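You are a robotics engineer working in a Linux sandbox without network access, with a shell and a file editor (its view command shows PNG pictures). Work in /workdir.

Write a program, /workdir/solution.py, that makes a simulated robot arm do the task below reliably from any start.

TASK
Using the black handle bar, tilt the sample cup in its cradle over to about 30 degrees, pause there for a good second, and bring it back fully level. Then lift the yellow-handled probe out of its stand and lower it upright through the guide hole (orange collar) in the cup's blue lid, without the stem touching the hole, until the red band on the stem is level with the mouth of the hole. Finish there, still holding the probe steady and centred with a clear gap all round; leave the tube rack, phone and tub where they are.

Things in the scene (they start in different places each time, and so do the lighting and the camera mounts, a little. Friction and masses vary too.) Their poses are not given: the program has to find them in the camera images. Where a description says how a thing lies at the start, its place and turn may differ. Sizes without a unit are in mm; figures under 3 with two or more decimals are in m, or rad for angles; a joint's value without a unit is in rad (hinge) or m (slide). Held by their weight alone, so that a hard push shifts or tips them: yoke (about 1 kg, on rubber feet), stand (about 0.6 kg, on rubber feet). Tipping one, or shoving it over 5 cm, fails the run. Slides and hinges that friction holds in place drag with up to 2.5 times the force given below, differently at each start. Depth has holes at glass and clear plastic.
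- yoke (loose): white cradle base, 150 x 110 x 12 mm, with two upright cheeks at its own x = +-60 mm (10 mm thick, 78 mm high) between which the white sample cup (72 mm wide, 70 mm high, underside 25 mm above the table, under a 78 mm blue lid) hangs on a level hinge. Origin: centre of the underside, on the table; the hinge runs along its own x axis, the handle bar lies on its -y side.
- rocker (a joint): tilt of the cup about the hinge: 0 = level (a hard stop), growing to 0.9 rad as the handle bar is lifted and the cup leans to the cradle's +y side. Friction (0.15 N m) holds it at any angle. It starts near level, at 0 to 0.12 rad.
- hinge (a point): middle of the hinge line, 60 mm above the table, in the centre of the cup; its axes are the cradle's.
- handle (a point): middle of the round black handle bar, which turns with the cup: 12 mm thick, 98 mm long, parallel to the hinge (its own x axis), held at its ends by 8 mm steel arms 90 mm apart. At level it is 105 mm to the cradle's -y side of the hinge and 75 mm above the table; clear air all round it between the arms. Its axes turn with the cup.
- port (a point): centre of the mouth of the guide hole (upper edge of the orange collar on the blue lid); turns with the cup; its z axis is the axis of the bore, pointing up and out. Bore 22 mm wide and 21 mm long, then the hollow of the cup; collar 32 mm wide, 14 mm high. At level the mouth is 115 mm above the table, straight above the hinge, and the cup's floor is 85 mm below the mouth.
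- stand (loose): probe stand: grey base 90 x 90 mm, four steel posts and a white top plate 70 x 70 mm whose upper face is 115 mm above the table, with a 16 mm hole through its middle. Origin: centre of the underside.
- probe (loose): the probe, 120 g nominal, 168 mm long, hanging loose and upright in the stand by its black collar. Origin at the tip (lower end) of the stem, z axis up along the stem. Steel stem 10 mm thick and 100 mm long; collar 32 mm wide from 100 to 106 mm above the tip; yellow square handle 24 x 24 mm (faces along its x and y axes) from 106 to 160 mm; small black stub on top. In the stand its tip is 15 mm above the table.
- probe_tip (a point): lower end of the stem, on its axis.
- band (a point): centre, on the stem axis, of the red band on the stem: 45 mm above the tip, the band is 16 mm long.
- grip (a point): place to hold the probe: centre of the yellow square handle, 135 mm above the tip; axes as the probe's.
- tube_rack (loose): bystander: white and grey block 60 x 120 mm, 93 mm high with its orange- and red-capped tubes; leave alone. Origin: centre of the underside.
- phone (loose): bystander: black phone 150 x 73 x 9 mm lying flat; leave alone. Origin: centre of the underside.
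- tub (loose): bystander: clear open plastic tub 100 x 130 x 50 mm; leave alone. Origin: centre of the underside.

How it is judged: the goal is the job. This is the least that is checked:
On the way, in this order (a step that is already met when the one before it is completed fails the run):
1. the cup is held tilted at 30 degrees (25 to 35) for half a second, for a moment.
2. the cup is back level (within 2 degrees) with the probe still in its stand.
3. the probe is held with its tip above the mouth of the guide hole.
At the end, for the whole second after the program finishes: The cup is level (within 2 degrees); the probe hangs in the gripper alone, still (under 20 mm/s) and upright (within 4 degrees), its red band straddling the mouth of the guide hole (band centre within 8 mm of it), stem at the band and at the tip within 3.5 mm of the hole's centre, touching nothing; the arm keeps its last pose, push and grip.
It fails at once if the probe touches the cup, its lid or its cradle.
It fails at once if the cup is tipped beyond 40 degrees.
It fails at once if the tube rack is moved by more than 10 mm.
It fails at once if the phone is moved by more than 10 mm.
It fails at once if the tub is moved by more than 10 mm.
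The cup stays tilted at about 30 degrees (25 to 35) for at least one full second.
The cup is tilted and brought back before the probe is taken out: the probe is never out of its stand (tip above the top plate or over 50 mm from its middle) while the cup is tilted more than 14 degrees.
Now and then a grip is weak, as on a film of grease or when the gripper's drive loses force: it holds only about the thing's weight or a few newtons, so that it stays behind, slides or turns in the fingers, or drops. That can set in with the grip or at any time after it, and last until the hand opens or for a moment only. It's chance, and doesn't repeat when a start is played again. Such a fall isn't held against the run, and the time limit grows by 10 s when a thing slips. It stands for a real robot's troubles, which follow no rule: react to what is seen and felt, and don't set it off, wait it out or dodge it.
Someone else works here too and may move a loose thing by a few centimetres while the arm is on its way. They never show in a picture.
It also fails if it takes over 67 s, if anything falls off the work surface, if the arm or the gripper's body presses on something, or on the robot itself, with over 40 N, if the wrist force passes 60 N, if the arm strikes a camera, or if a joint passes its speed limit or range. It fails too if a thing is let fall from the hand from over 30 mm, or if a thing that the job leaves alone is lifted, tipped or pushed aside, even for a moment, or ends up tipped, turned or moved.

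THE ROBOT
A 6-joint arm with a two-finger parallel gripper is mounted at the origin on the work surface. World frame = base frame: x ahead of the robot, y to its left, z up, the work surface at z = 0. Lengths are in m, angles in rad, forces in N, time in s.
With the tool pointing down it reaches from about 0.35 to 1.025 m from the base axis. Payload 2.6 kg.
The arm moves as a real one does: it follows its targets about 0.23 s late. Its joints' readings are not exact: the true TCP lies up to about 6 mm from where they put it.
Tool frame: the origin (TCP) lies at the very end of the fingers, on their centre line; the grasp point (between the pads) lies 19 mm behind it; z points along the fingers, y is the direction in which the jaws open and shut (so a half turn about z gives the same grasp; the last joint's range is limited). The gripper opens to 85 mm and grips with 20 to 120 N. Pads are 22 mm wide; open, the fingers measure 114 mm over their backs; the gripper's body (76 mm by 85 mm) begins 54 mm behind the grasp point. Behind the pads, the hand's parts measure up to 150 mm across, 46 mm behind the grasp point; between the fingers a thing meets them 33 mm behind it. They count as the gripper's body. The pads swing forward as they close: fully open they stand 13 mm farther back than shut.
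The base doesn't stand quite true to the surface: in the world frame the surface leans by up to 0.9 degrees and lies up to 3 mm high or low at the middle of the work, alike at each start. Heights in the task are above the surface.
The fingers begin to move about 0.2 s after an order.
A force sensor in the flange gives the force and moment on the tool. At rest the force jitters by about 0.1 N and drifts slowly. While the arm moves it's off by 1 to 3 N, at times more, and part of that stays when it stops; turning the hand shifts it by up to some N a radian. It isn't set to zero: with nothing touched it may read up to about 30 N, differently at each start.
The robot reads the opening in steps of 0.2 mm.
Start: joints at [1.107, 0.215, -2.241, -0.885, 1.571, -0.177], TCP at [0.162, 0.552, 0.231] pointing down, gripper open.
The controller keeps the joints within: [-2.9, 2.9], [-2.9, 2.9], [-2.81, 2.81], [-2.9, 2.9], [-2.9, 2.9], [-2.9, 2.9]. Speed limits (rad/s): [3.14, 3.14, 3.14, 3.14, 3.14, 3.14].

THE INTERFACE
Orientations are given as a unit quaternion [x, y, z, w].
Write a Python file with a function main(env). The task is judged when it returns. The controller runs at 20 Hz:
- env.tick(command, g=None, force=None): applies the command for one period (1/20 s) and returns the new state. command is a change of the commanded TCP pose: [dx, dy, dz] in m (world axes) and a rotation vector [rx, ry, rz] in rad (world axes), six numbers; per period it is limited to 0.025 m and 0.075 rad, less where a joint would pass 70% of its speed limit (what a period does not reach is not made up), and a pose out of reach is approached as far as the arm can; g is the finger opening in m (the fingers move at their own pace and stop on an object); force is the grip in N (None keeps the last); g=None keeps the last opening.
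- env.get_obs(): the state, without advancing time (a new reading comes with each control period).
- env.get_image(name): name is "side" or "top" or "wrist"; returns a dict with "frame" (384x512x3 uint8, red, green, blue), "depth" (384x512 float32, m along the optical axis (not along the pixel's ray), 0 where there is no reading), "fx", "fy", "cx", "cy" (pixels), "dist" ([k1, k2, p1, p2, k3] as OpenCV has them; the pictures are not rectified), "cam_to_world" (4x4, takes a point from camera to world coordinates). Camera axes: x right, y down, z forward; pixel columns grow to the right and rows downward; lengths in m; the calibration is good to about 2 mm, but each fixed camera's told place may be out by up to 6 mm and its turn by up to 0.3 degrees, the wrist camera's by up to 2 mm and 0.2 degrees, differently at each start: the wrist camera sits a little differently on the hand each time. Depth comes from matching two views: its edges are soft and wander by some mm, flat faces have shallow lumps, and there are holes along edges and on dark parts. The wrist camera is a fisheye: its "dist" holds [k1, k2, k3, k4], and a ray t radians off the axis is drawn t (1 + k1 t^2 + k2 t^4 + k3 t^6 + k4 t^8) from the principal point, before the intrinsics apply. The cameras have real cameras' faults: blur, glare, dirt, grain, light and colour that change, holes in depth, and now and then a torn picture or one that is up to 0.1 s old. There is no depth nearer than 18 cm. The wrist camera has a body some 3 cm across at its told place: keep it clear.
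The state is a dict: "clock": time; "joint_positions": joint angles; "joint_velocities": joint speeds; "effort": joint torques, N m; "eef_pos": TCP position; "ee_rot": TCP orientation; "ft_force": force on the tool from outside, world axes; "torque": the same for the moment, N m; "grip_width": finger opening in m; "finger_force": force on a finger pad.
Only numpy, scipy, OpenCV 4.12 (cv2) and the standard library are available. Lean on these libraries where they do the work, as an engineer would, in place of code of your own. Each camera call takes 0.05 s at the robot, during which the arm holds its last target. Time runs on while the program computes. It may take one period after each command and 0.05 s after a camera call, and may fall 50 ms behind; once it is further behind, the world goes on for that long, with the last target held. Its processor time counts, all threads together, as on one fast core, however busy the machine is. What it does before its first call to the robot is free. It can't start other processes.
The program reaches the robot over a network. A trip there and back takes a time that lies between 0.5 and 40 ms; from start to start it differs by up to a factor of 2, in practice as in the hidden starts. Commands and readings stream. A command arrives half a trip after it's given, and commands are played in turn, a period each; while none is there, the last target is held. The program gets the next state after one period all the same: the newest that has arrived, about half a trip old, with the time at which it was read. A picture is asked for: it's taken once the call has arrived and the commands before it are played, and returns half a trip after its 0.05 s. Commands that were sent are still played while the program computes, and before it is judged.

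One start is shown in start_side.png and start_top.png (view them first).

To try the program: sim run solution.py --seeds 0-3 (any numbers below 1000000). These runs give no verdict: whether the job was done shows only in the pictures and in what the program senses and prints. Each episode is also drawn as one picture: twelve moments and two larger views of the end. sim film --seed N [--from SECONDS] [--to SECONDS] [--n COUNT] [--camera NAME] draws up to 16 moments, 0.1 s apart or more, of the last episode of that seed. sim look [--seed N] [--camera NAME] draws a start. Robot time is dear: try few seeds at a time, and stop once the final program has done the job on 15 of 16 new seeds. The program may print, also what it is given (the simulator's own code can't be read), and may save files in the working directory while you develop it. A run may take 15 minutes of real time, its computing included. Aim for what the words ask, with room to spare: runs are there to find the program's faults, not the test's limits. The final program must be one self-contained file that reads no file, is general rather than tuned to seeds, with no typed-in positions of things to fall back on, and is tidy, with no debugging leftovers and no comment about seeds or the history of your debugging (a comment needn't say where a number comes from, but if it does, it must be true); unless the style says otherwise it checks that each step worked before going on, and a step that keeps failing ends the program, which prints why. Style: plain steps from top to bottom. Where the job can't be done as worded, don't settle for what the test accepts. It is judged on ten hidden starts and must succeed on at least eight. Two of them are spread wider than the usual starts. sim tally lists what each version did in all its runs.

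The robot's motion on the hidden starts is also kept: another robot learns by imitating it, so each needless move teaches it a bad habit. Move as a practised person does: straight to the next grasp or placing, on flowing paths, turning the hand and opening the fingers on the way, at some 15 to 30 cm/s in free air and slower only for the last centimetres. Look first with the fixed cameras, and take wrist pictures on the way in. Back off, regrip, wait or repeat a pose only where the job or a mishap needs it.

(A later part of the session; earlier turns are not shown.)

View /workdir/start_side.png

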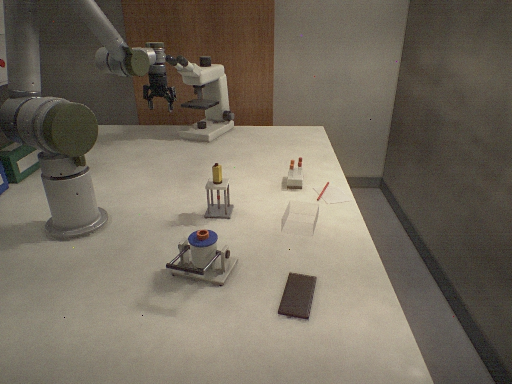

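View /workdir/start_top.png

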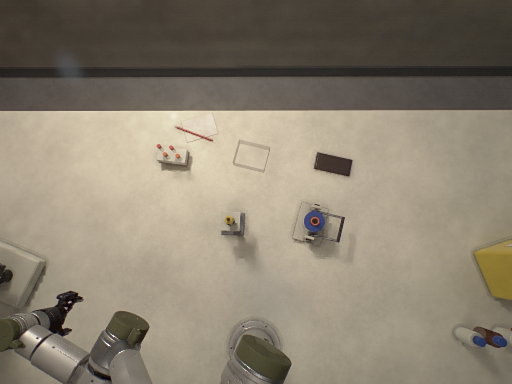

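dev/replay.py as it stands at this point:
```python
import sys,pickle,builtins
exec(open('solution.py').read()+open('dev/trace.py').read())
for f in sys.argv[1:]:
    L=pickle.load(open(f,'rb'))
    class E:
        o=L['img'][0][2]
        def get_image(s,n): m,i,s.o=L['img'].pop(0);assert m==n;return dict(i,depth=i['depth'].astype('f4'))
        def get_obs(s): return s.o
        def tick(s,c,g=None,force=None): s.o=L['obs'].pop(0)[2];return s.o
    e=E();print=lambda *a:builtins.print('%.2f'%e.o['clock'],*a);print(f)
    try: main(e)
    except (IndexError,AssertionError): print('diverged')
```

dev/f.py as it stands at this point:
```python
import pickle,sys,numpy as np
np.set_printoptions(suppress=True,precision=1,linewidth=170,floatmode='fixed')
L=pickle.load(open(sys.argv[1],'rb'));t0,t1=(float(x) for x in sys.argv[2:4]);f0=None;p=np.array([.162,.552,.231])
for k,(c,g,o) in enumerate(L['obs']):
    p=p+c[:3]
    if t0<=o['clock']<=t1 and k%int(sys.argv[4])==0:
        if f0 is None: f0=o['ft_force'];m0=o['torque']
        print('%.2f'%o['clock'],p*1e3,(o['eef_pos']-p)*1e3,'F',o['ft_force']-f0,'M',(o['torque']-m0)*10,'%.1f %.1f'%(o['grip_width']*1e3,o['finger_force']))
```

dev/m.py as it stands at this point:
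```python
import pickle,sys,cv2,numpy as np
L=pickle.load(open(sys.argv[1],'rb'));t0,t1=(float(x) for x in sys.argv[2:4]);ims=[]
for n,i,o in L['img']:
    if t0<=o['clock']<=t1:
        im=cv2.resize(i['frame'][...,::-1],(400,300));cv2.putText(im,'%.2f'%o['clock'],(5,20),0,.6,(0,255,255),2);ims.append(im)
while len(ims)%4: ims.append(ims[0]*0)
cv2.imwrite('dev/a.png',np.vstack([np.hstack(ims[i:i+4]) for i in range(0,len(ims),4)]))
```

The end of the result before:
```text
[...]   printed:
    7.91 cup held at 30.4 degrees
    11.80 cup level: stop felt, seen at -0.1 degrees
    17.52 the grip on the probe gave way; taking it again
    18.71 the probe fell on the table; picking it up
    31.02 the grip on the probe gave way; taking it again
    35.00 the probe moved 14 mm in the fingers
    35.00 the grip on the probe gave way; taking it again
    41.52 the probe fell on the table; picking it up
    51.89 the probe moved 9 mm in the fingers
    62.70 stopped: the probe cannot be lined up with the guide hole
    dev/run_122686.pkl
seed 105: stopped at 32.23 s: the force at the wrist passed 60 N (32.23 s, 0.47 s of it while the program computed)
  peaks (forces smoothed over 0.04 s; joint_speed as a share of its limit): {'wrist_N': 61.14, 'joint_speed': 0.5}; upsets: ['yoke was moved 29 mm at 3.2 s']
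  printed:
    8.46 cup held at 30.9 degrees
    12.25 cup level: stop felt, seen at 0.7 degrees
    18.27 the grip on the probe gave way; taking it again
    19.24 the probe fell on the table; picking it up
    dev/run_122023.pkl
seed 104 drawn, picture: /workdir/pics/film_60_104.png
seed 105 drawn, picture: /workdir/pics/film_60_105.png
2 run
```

```bash
cd /workdir; mkdir -p dev/r6; cp dev/run_* dev/r6; python3 dev/replay.py dev/run_124669.pkl | awk '$1>13&&$1<19'; for r in 124292 121931 122686 122023; do echo $r; python3 dev/replay.py dev/run_$r.pkl | awk '$1>18&&$1<55' | cut -c1-130; done; python3 dev/f.py dev/run_124292.pkl 24.8 26 2;python3 dev/f.py dev/run_122023.pkl 31 33 2; python3 dev/m.py dev/run_122686.pkl 19 35.1; cp dev/a.png dev/b.png;  python3 dev/m.py dev/run_122023.pkl 19.3 33
```

View /workdir/dev/b.png

View /workdir/dev/a.png

View /workdir/pics/film_58_101.png

```text
13.21 see_probe z249 ([419.5, -78.9, 22.0], [-2.6]) [0.86]
13.64 see_probe z214 ([419.1, -79.3, 21.8], [-1.3]) [0.92]
14.53 see_probe z151 ([418.1, -79.2, 21.1], [0.6]) [0.82]
15.26 see_held z145 ([-0.6, -0.8, -18.2], [-0.0]) [0.97]
16.29 see_held z224 ([-0.7, -1.4, -15.7], [2.8]) [0.31, 0.87]
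16.29 the probe moved 3 mm in the fingers
16.38 see_held z236 ([-0.7, -1.6, -15.7], [2.8]) [0.86, 0.84]
17.21 see_held z288 ([-0.7, -1.7, -15.7], [2.8]) [0.8, 0.77]
17.21 see_cup z288 ([511.0, 90.6, 68.0], [5.4, 3.7]) [0.88]
17.59 see_held z289 ([-0.6, -1.8, -15.7], [2.9]) [0.89]
17.59 see_cup z289 ([509.7, 92.8, 67.9], [5.0, 1.0]) [0.88]
18.32 see_held z267 ([-0.7, -1.8, -15.8], [2.9]) [0.85]
18.32 see_cup z267 ([509.0, 93.2, 67.7], [5.0, 0.7]) [0.87]
124292
18.87 the grip on the probe gave way; taking it again
20.04 see_probe z286 None [0.42, 0.37, 0.47]
20.04 the probe fell on the table; picking it up
21.11 see_lying z223 ([541.8, -4.1, 21.3], [179.0, 94.0, -7.9]) [0.28, 0.26, 0.17, 0.25, 0.28, 0.32, 0.23, 0.29, 0.27, 0.2, 0.25, 
24.88 see_lying z177 None [0.19]
25.27 see_lying z129 None [0.17]
25.67 see_lying z81 None [0.24]
25.76 see_lying z75 None [0.17]
25.76 diverged
121931
18.65 see_held z225 ([-0.4, -0.3, -18.1], [0.3]) [0.97]
19.80 the grip on the probe gave way; taking it again
20.77 see_probe z285 None [0.25, 0.34, 0.33]
20.77 the probe fell on the table; picking it up
21.98 see_lying z220 ([596.9, -107.5, 19.6], [60.9, 94.0, 8.8]) [0.18, 0.27, 0.34, 0.78, 0.76, 0.75, 0.41, 0.22, 0.17, 0.22, 0.24,
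24.04 see_lying z182 ([596.5, -107.6, 19.6], [61.3, 94.0, 20.0]) [0.82]
24.44 see_lying z131 ([595.9, -107.7, 19.6], [61.2, 94.0, 24.4]) [0.75]
24.83 see_lying z90 ([595.6, -107.6, 19.6], [60.8, 94.0, 26.0]) [0.66]
25.68 see_lying z18 ([596.5, -105.2, 19.6], [61.3, 94.0, 24.9]) [0.56]
27.12 see_lying z27 ([599.3, -104.3, 19.6], [62.3, 94.0, 20.6]) [0.71]
27.52 see_lying z85 ([599.0, -105.6, 19.6], [62.2, 94.0, 20.7]) [0.79]
27.92 see_lying z79 ([598.9, -105.7, 19.6], [62.2, 94.0, 21.3]) [0.76]
28.76 see_lying z18 ([599.4, -104.1, 19.6], [62.6, 94.0, 20.7]) [0.55]
30.15 see_lying z29 ([600.5, -104.1, 19.6], [62.8, 94.0, 19.3]) [0.64]
30.54 see_lying z87 ([600.0, -105.5, 19.6], [62.2, 94.0, 19.5]) [0.78]
30.93 see_lying z80 ([600.1, -105.4, 19.6], [62.4, 94.0, 19.6]) [0.74]
31.77 see_lying z18 ([600.5, -104.0, 19.6], [62.7, 94.0, 19.2]) [0.57]
35.12 see_held z268 ([0.5, -0.7, -4.3], [92.8]) [0.56, 0.66]
35.12 see_cup z268 ([555.9, -190.1, 65.7], [2.9, 0.2]) [0.89]
36.97 see_held z298 ([0.6, -0.9, -4.1], [92.7]) [0.56, 0.63]
37.36 see_held z302 ([0.7, -0.9, -4.2], [92.6]) [0.64, 0.68]
38.11 see_held z281 ([0.6, -0.9, -4.2], [92.7]) [0.64, 0.69]
38.85 see_held z263 ([0.6, -0.9, -4.3], [92.7]) [0.66, 0.74]
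40.04 see_held z219 ([0.6, -0.9, -4.2], [92.6]) [0.51, 0.48]
40.04 see_cup_side_on z219 ([555.9, -188.4, 61.8], [3.0, 0.4]) [0.98, 1.0]
40.98 see_held z215 ([0.6, -1.0, -4.2], [92.5]) [0.47, 0.52]
40.98 see_cup_side_on z215 ([556.0, -188.7, 61.9], [2.9, 0.9]) [0.96, 0.97]
40.98 probe in place: band at [ 0.2 -0.7  0.4] mm from the mouth's centre
122686
18.64 see_probe z286 None [0.18, 0.19, 0.27]
18.64 the probe fell on the table; picking it up
20.20 see_lying z220 ([705.2, 173.4, 20.9], [188.5, 94.0, -2.5]) [0.48, 0.49, 0.32, 0.29, 0.2, 0.15, 0.28, 0.25, 0.19, 0.17, 0.17,
24.02 see_lying z151 ([708.5, 172.5, 20.9], [188.7, 94.0, -2.4]) [0.97]
24.41 see_lying z102 ([707.5, 173.8, 20.9], [189.0, 94.0, -3.6]) [0.69]
24.81 see_lying z52 ([706.8, 174.7, 20.9], [189.3, 94.0, -2.7]) [0.48]
25.61 see_lying z16 ([706.7, 174.3, 20.9], [189.2, 94.0, -4.6]) [0.6]
30.84 see_held z272 None [0.21, 0.34]
30.93 see_held z271 None [0.22, 0.34]
31.02 see_held z271 None [0.21, 0.36]
31.02 the grip on the probe gave way; taking it again
34.83 see_held z263 None [0.3, 0.29]
34.91 see_held z263 None [0.27, 0.31]
35.00 see_held z264 ([13.1, 4.3, -4.9], [23.1]) [0.26, 0.46]
35.00 the probe moved 14 mm in the fingers
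35.00 the grip on the probe gave way; taking it again
41.48 see_probe z250 None [0.13, 0.1, 0.11]
41.48 the probe fell on the table; picking it up
43.37 see_lying z220 ([507.5, -164.4, 19.1], [31.6, 94.0, -8.4]) [0.88]
45.32 see_lying z149 ([503.0, -165.9, 19.1], [32.4, 94.0, -8.4]) [0.96]
45.71 see_lying z91 ([501.1, -166.2, 19.1], [31.9, 94.0, -7.2]) [0.84]
46.11 see_lying z56 ([501.1, -166.9, 19.1], [32.2, 94.0, -4.4]) [0.74]
47.21 see_lying z12 ([502.2, -166.4, 19.1], [32.8, 94.0, -0.3]) [0.72]
51.89 see_held z270 ([2.5, -1.0, -1.8], [34.3]) [0.2, 0.81]
51.89 the probe moved 9 mm in the fingers
51.98 see_held z270 ([2.5, -1.0, -1.7], [34.4]) [0.83]
51.98 see_cup z270 ([484.9, 240.1, 66.1], [-18.3, -0.2]) [0.9]
52.73 see_held z281 ([2.5, -1.1, -1.7], [34.4]) [0.78, 0.8]
52.73 see_cup z281 ([484.8, 240.8, 66.2], [-18.3, -1.0]) [0.87]
53.13 see_held z299 ([2.5, -1.0, -1.6], [34.4]) [0.83]
53.13 see_cup z299 ([485.4, 240.9, 66.3], [-18.3, -0.5]) [0.89]
54.83 see_held z276 ([2.5, -1.0, -1.6], [34.5]) [0.83]
54.83 see_cup z276 ([485.5, 241.4, 66.3], [-18.5, -0.4]) [0.92]
122023
18.27 the grip on the probe gave way; taking it again
19.24 the probe fell on the table; picking it up
20.28 see_lying z221 ([543.6, 126.9, 17.9], [261.7, 94.0, 2.9]) [0.18, 0.19, 0.13, 0.16, 0.23, 0.52, 0.33, 0.38, 0.14, 0.14, 0.16,
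23.00 see_lying z180 ([540.4, 127.2, 17.9], [261.8, 94.0, 1.0]) [0.86]
23.39 see_lying z131 ([540.2, 127.5, 17.9], [261.7, 94.0, -0.1]) [0.83]
23.79 see_lying z83 ([539.7, 127.5, 17.9], [261.7, 94.0, 0.1]) [0.81]
24.64 see_lying z18 ([538.4, 127.8, 17.9], [262.7, 94.0, 0.8]) [0.54]
28.23 see_held z265 ([0.0, 1.1, -3.9], [93.6]) [0.83]
28.23 see_cup z265 ([541.4, 258.0, 65.1], [-0.5, 12.1]) [0.98]
30.07 see_held z297 ([0.0, 1.2, -3.8], [93.4]) [0.88]
30.47 see_held z300 ([0.1, 1.2, -3.8], [93.6]) [0.87]
31.22 see_held z280 ([0.1, 1.2, -3.8], [93.6]) [0.89]
31.96 see_held z258 ([0.1, 1.2, -3.8], [93.7]) [0.89]
32.21 diverged
24.93 [541.1  -4.1 130.4] [ 1.6  2.2 30.9] F [0.0 0.0 0.0] M [0.0 0.0 0.0] 54.9 0.0
25.02 [541.2  -4.1 110.6] [ 0.2  2.4 38.5] F [-1.1 -0.2 -1.0] M [-0.1  0.8 -0.0] 54.9 0.0
25.12 [541.3  -4.1  93.7] [ 2.1  2.0 45.2] F [-0.5 -0.3 -0.5] M [-0.3  0.2 -0.1] 54.9 0.0
25.32 [541.4  -4.1  79.9] [ 1.6  2.0 26.9] F [-0.1 -1.0 -1.6] M [-0.0  0.1 -0.2] 54.9 0.0
25.42 [541.5  -4.1  67.8] [ 0.5  2.2 26.4] F [-1.4 -1.2 -1.1] M [-0.1  0.6 -0.1] 54.9 0.0
25.52 [541.6  -4.1  56.6] [ 1.6  2.0 29.3] F [-0.2 -1.8 -0.6] M [-0.3  0.2 -0.1] 54.9 0.0
31.02 [536.0 259.6 274.4] [-0.3  0.5 10.7] F [0.0 0.0 0.0] M [0.0 0.0 0.0] 22.4 62.0
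31.12 [536.0 259.6 273.4] [-0.3  0.3  7.0] F [-0.6 -0.3  0.3] M [-0.3  0.2 -0.2] 22.4 62.0
31.32 [536.0 259.6 272.2] [-0.1 -0.0  3.3] F [ 0.3 -0.7 -0.3] M [-0.1  0.0 -0.1] 22.4 62.0
31.42 [536.0 259.7 269.3] [-0.0 -0.2  5.2] F [ 0.0 -0.6  0.1] M [-0.0  0.3 -0.1] 22.4 62.0
31.52 [536.1 259.7 264.9] [ 0.1 -0.3  8.4] F [ 0.2 -0.1  0.6] M [ 0.1  0.3 -0.1] 22.4 62.0
31.62 [536.2 259.7 259.2] [ 0.1 -0.4 11.8] F [0.4 0.2 0.6] M [0.0 0.2 0.1] 22.4 62.0
31.72 [536.2 259.7 253.5] [ 0.1 -0.3 13.8] F [ 0.1 -0.7  0.6] M [-0.1  0.2 -0.1] 22.4 62.0
31.82 [536.3 259.8 247.8] [ 0.0 -0.3 14.6] F [ 0.0 -0.3  0.1] M [-0.0  0.3 -0.1] 22.4 62.0
32.01 [536.3 259.8 242.2] [-0.7 -0.5 14.2] F [ 1.7  0.5 28.8] M [30.6 46.5 -2.3] 22.4 62.0
32.11 [536.4 259.8 236.7] [-1.2 -0.5 19.2] F [ 3.3  0.2 46.5] M [50.7 76.1 -3.8] 22.4 61.9
32.21 [536.5 259.8 231.5] [-1.6 -0.8 24.1] F [ 3.2  0.3 63.5] M [ 68.6 105.5  -2.6] 22.4 61.9
```

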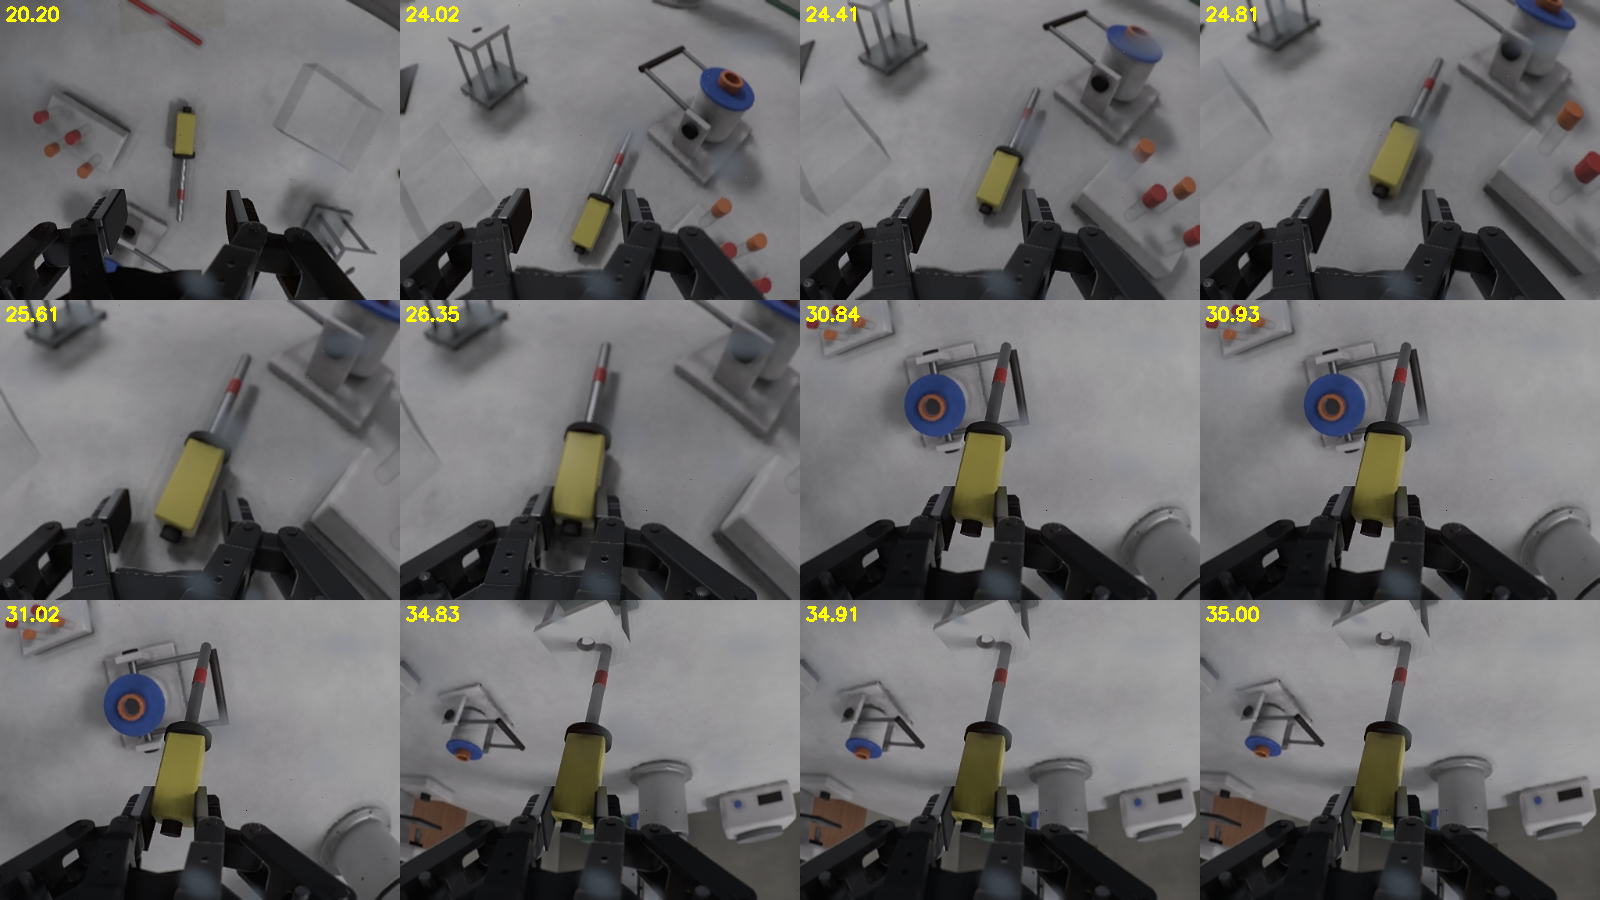

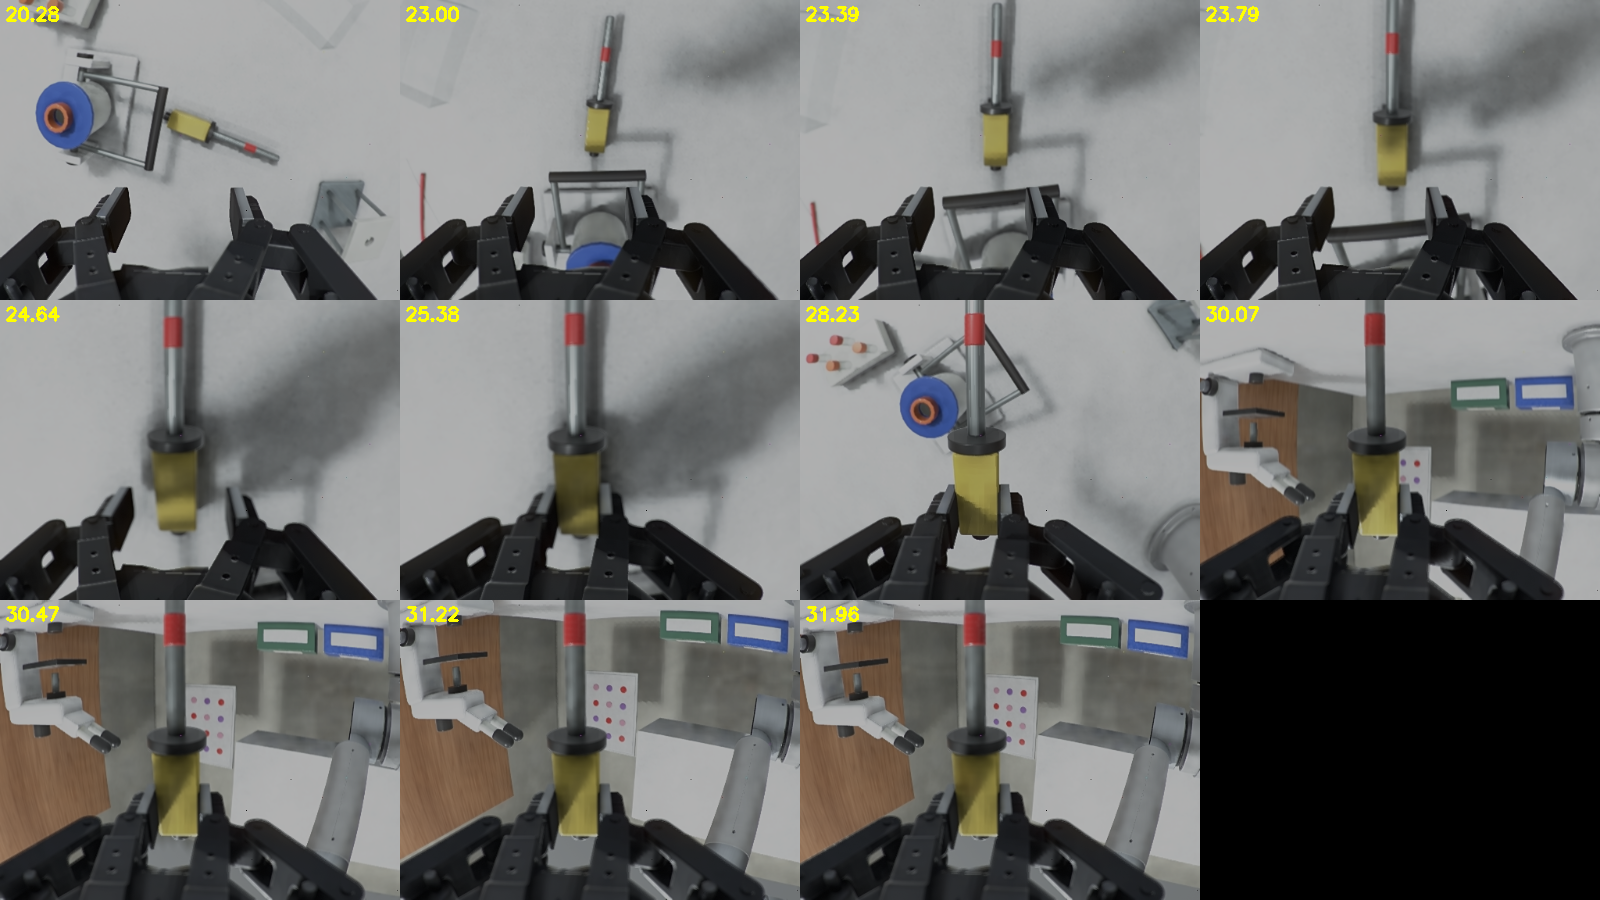

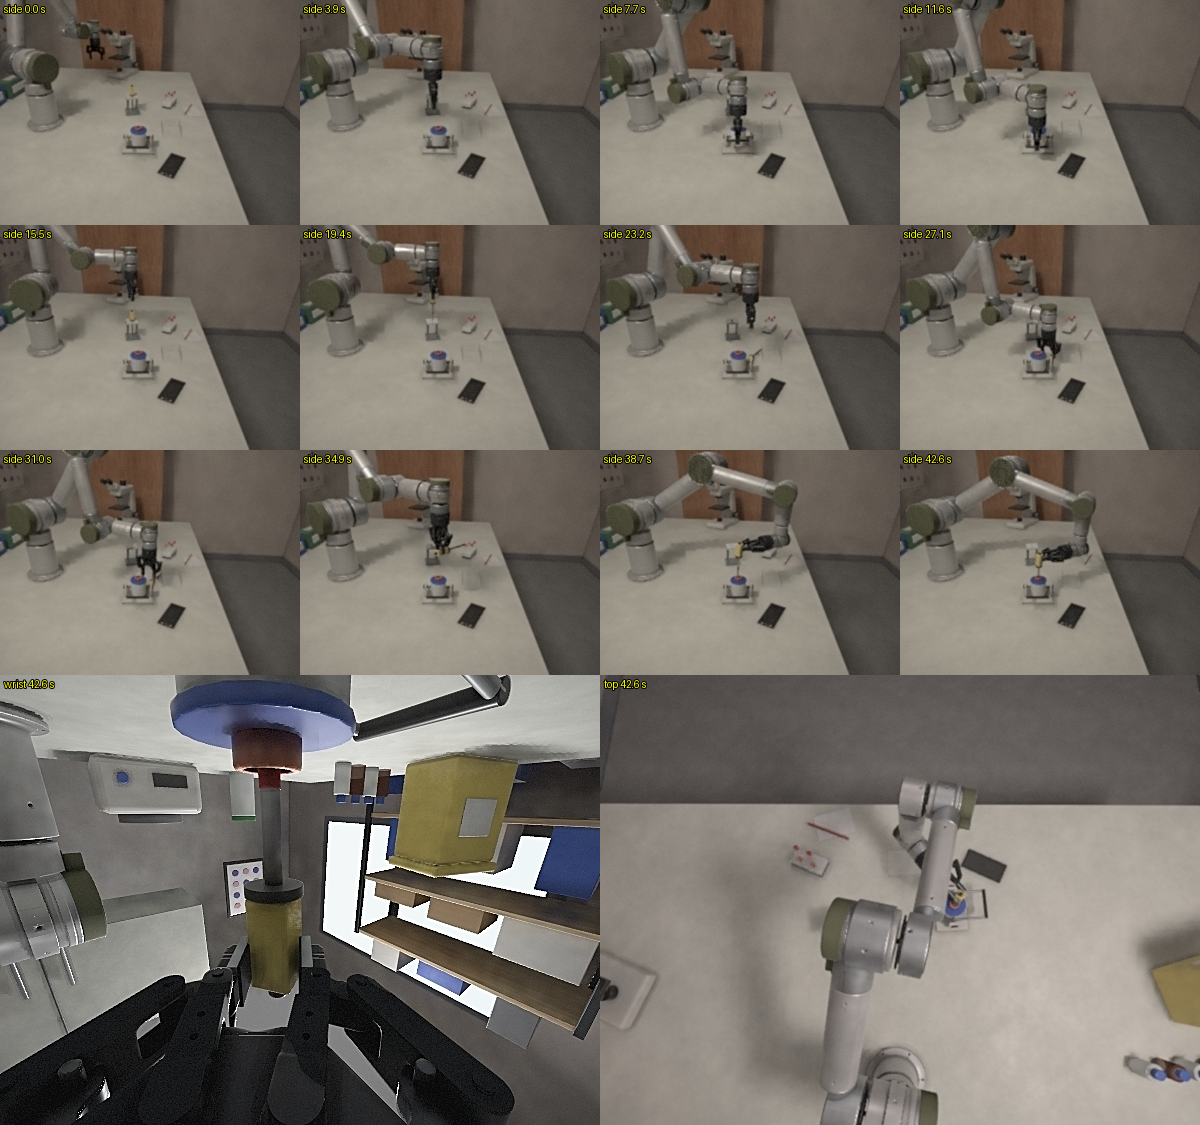

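```bash
cd /workdir; python3 - <<'E'
import pickle,numpy as np
L=pickle.load(open('dev/run_122686.pkl','rb'));q=np.degrees([o['joint_positions'] for c,g,o in L['obs']]);t=np.array([o['clock'] for c,g,o in L['obs']]);print(q.min(0),t[q.argmin(0)],q.max(0),t[q.argmax(0)])
E
python3 dev/f.py dev/run_122686.pkl 56 58 15;python3 dev/f.py dev/run_124669.pkl 15.1 16.5 2; python3 dev/f.py dev/run_121931.pkl 25.7 26.8 3; python3 dev/m.py dev/run_124292.pkl 21 25.7
```

View /workdir/dev/a.png

```text
[ -57.78409142   -6.42643157 -153.80754573 -137.82418997   62.17181587
  -91.11396061] [45.8583 30.35   49.9    47.4583 22.725  45.9083] [ 63.4492854   78.14733374 -28.06108049  38.87592149 139.50125841
 166.03534148] [ 0.4    47.6583 24.4583 24.3167 46.3083 24.6583]
56.02 [484.0 237.7 271.5] [ 1.4 -9.5 -0.3] F [0.0 0.0 0.0] M [0.0 0.0 0.0] 22.8 59.6
56.87 [484.0 237.8 271.6] [ 2.2 -9.3  0.3] F [0.5 0.0 0.1] M [-0.1  0.0  0.1] 22.8 59.6
57.62 [484.0 237.8 271.6] [ 1.9 -9.4  0.3] F [ 0.3  0.4 -0.5] M [ 0.1  0.1 -0.0] 22.8 59.6
15.18 [416.6 -79.0 136.1] [ 0.6 -0.3  0.8] F [0.0 0.0 0.0] M [0.0 0.0 0.0] 23.3 59.4
15.36 [416.5 -79.0 139.2] [ 0.5 -0.3 -2.5] F [ 0.7 -0.6 -1.0] M [-1.4 -1.8  0.1] 23.9 20.9
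15.46 [416.4 -79.0 146.6] [  0.4  -0.2 -10.0] F [ 0.7 -0.6 -1.7] M [-1.3 -1.0  0.1] 23.9 15.6
15.56 [416.3 -78.9 158.1] [ -1.4   0.6 -21.6] F [ 0.3 -0.5 -4.5] M [-0.6 -0.9  0.0] 23.9 15.2
15.66 [416.2 -78.9 172.8] [ -3.6   1.5 -32.0] F [ 0.9 -1.4 -5.2] M [-5.0 -3.7  0.1] 23.3 63.1
15.76 [416.0 -78.9 187.5] [ -3.6   1.6 -37.6] F [ 0.8 -1.6 -5.2] M [-2.8 -2.6  0.1] 23.3 63.1
15.86 [415.8 -78.9 202.3] [ -3.4   1.7 -40.3] F [-0.5 -0.3 -3.8] M [-0.5 -0.9  0.1] 23.3 63.2
15.96 [415.7 -78.8 217.0] [ -3.1   1.7 -41.3] F [ 0.5 -0.6 -4.9] M [-0.3 -0.7  0.2] 23.3 63.2
16.06 [415.5 -78.8 231.7] [ -2.9   1.7 -41.9] F [-0.3  0.3 -4.5] M [-0.3 -0.7  0.1] 23.3 63.2
16.16 [415.3 -78.8 246.4] [ -2.9   1.6 -42.3] F [-0.4 -0.6 -5.3] M [-1.1 -0.4 -0.1] 23.3 63.2
16.43 [415.2 -78.8 260.4] [ -2.4   1.5 -19.8] F [ 0.9  0.3 -3.1] M [ 0.1 -0.9  0.2] 23.3 63.2
25.73 [ 595.5 -107.5    7.8] [-0.2 -0.3  3.1] F [0.0 0.0 0.0] M [0.0 0.0 0.0] 54.9 0.0
25.88 [ 595.9 -106.5    7.8] [-0.3 -1.5  1.3] F [-0.8  0.5  3.0] M [ 0.8  2.3 -0.3] 54.9 1.0
26.03 [ 596.3 -105.4    7.8] [-0.5 -2.6  1.1] F [-1.0  0.7  5.3] M [-0.8  1.3 -0.2] 54.4 3.1
26.18 [ 596.4 -105.3    7.8] [ 0.9 -3.3  1.8] F [ 1.6 -1.5 -0.9] M [-1.9 -4.3  0.1] 33.1 1.4
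26.33 [ 596.4 -105.3    7.8] [ 0.9 -2.4  1.2] F [ 0.3 -0.8  3.1] M [-0.4  0.4 -0.1] 28.7 58.8
26.48 [ 596.4 -105.3    7.8] [ 1.0 -1.6  1.2] F [ 0.8 -0.9  3.1] M [-0.9  0.2 -0.3] 28.7 58.7
26.63 [ 596.4 -105.3    7.8] [ 0.8 -0.7  0.8] F [0.8 0.4 0.3] M [ 0.1  0.2 -0.1] 35.7 0.0
26.78 [ 596.2 -105.3   18.5] [  0.6   0.1 -10.4] F [-0.6  2.0  1.9] M [ 2.8  3.3 -0.1] 54.8 1.0
```

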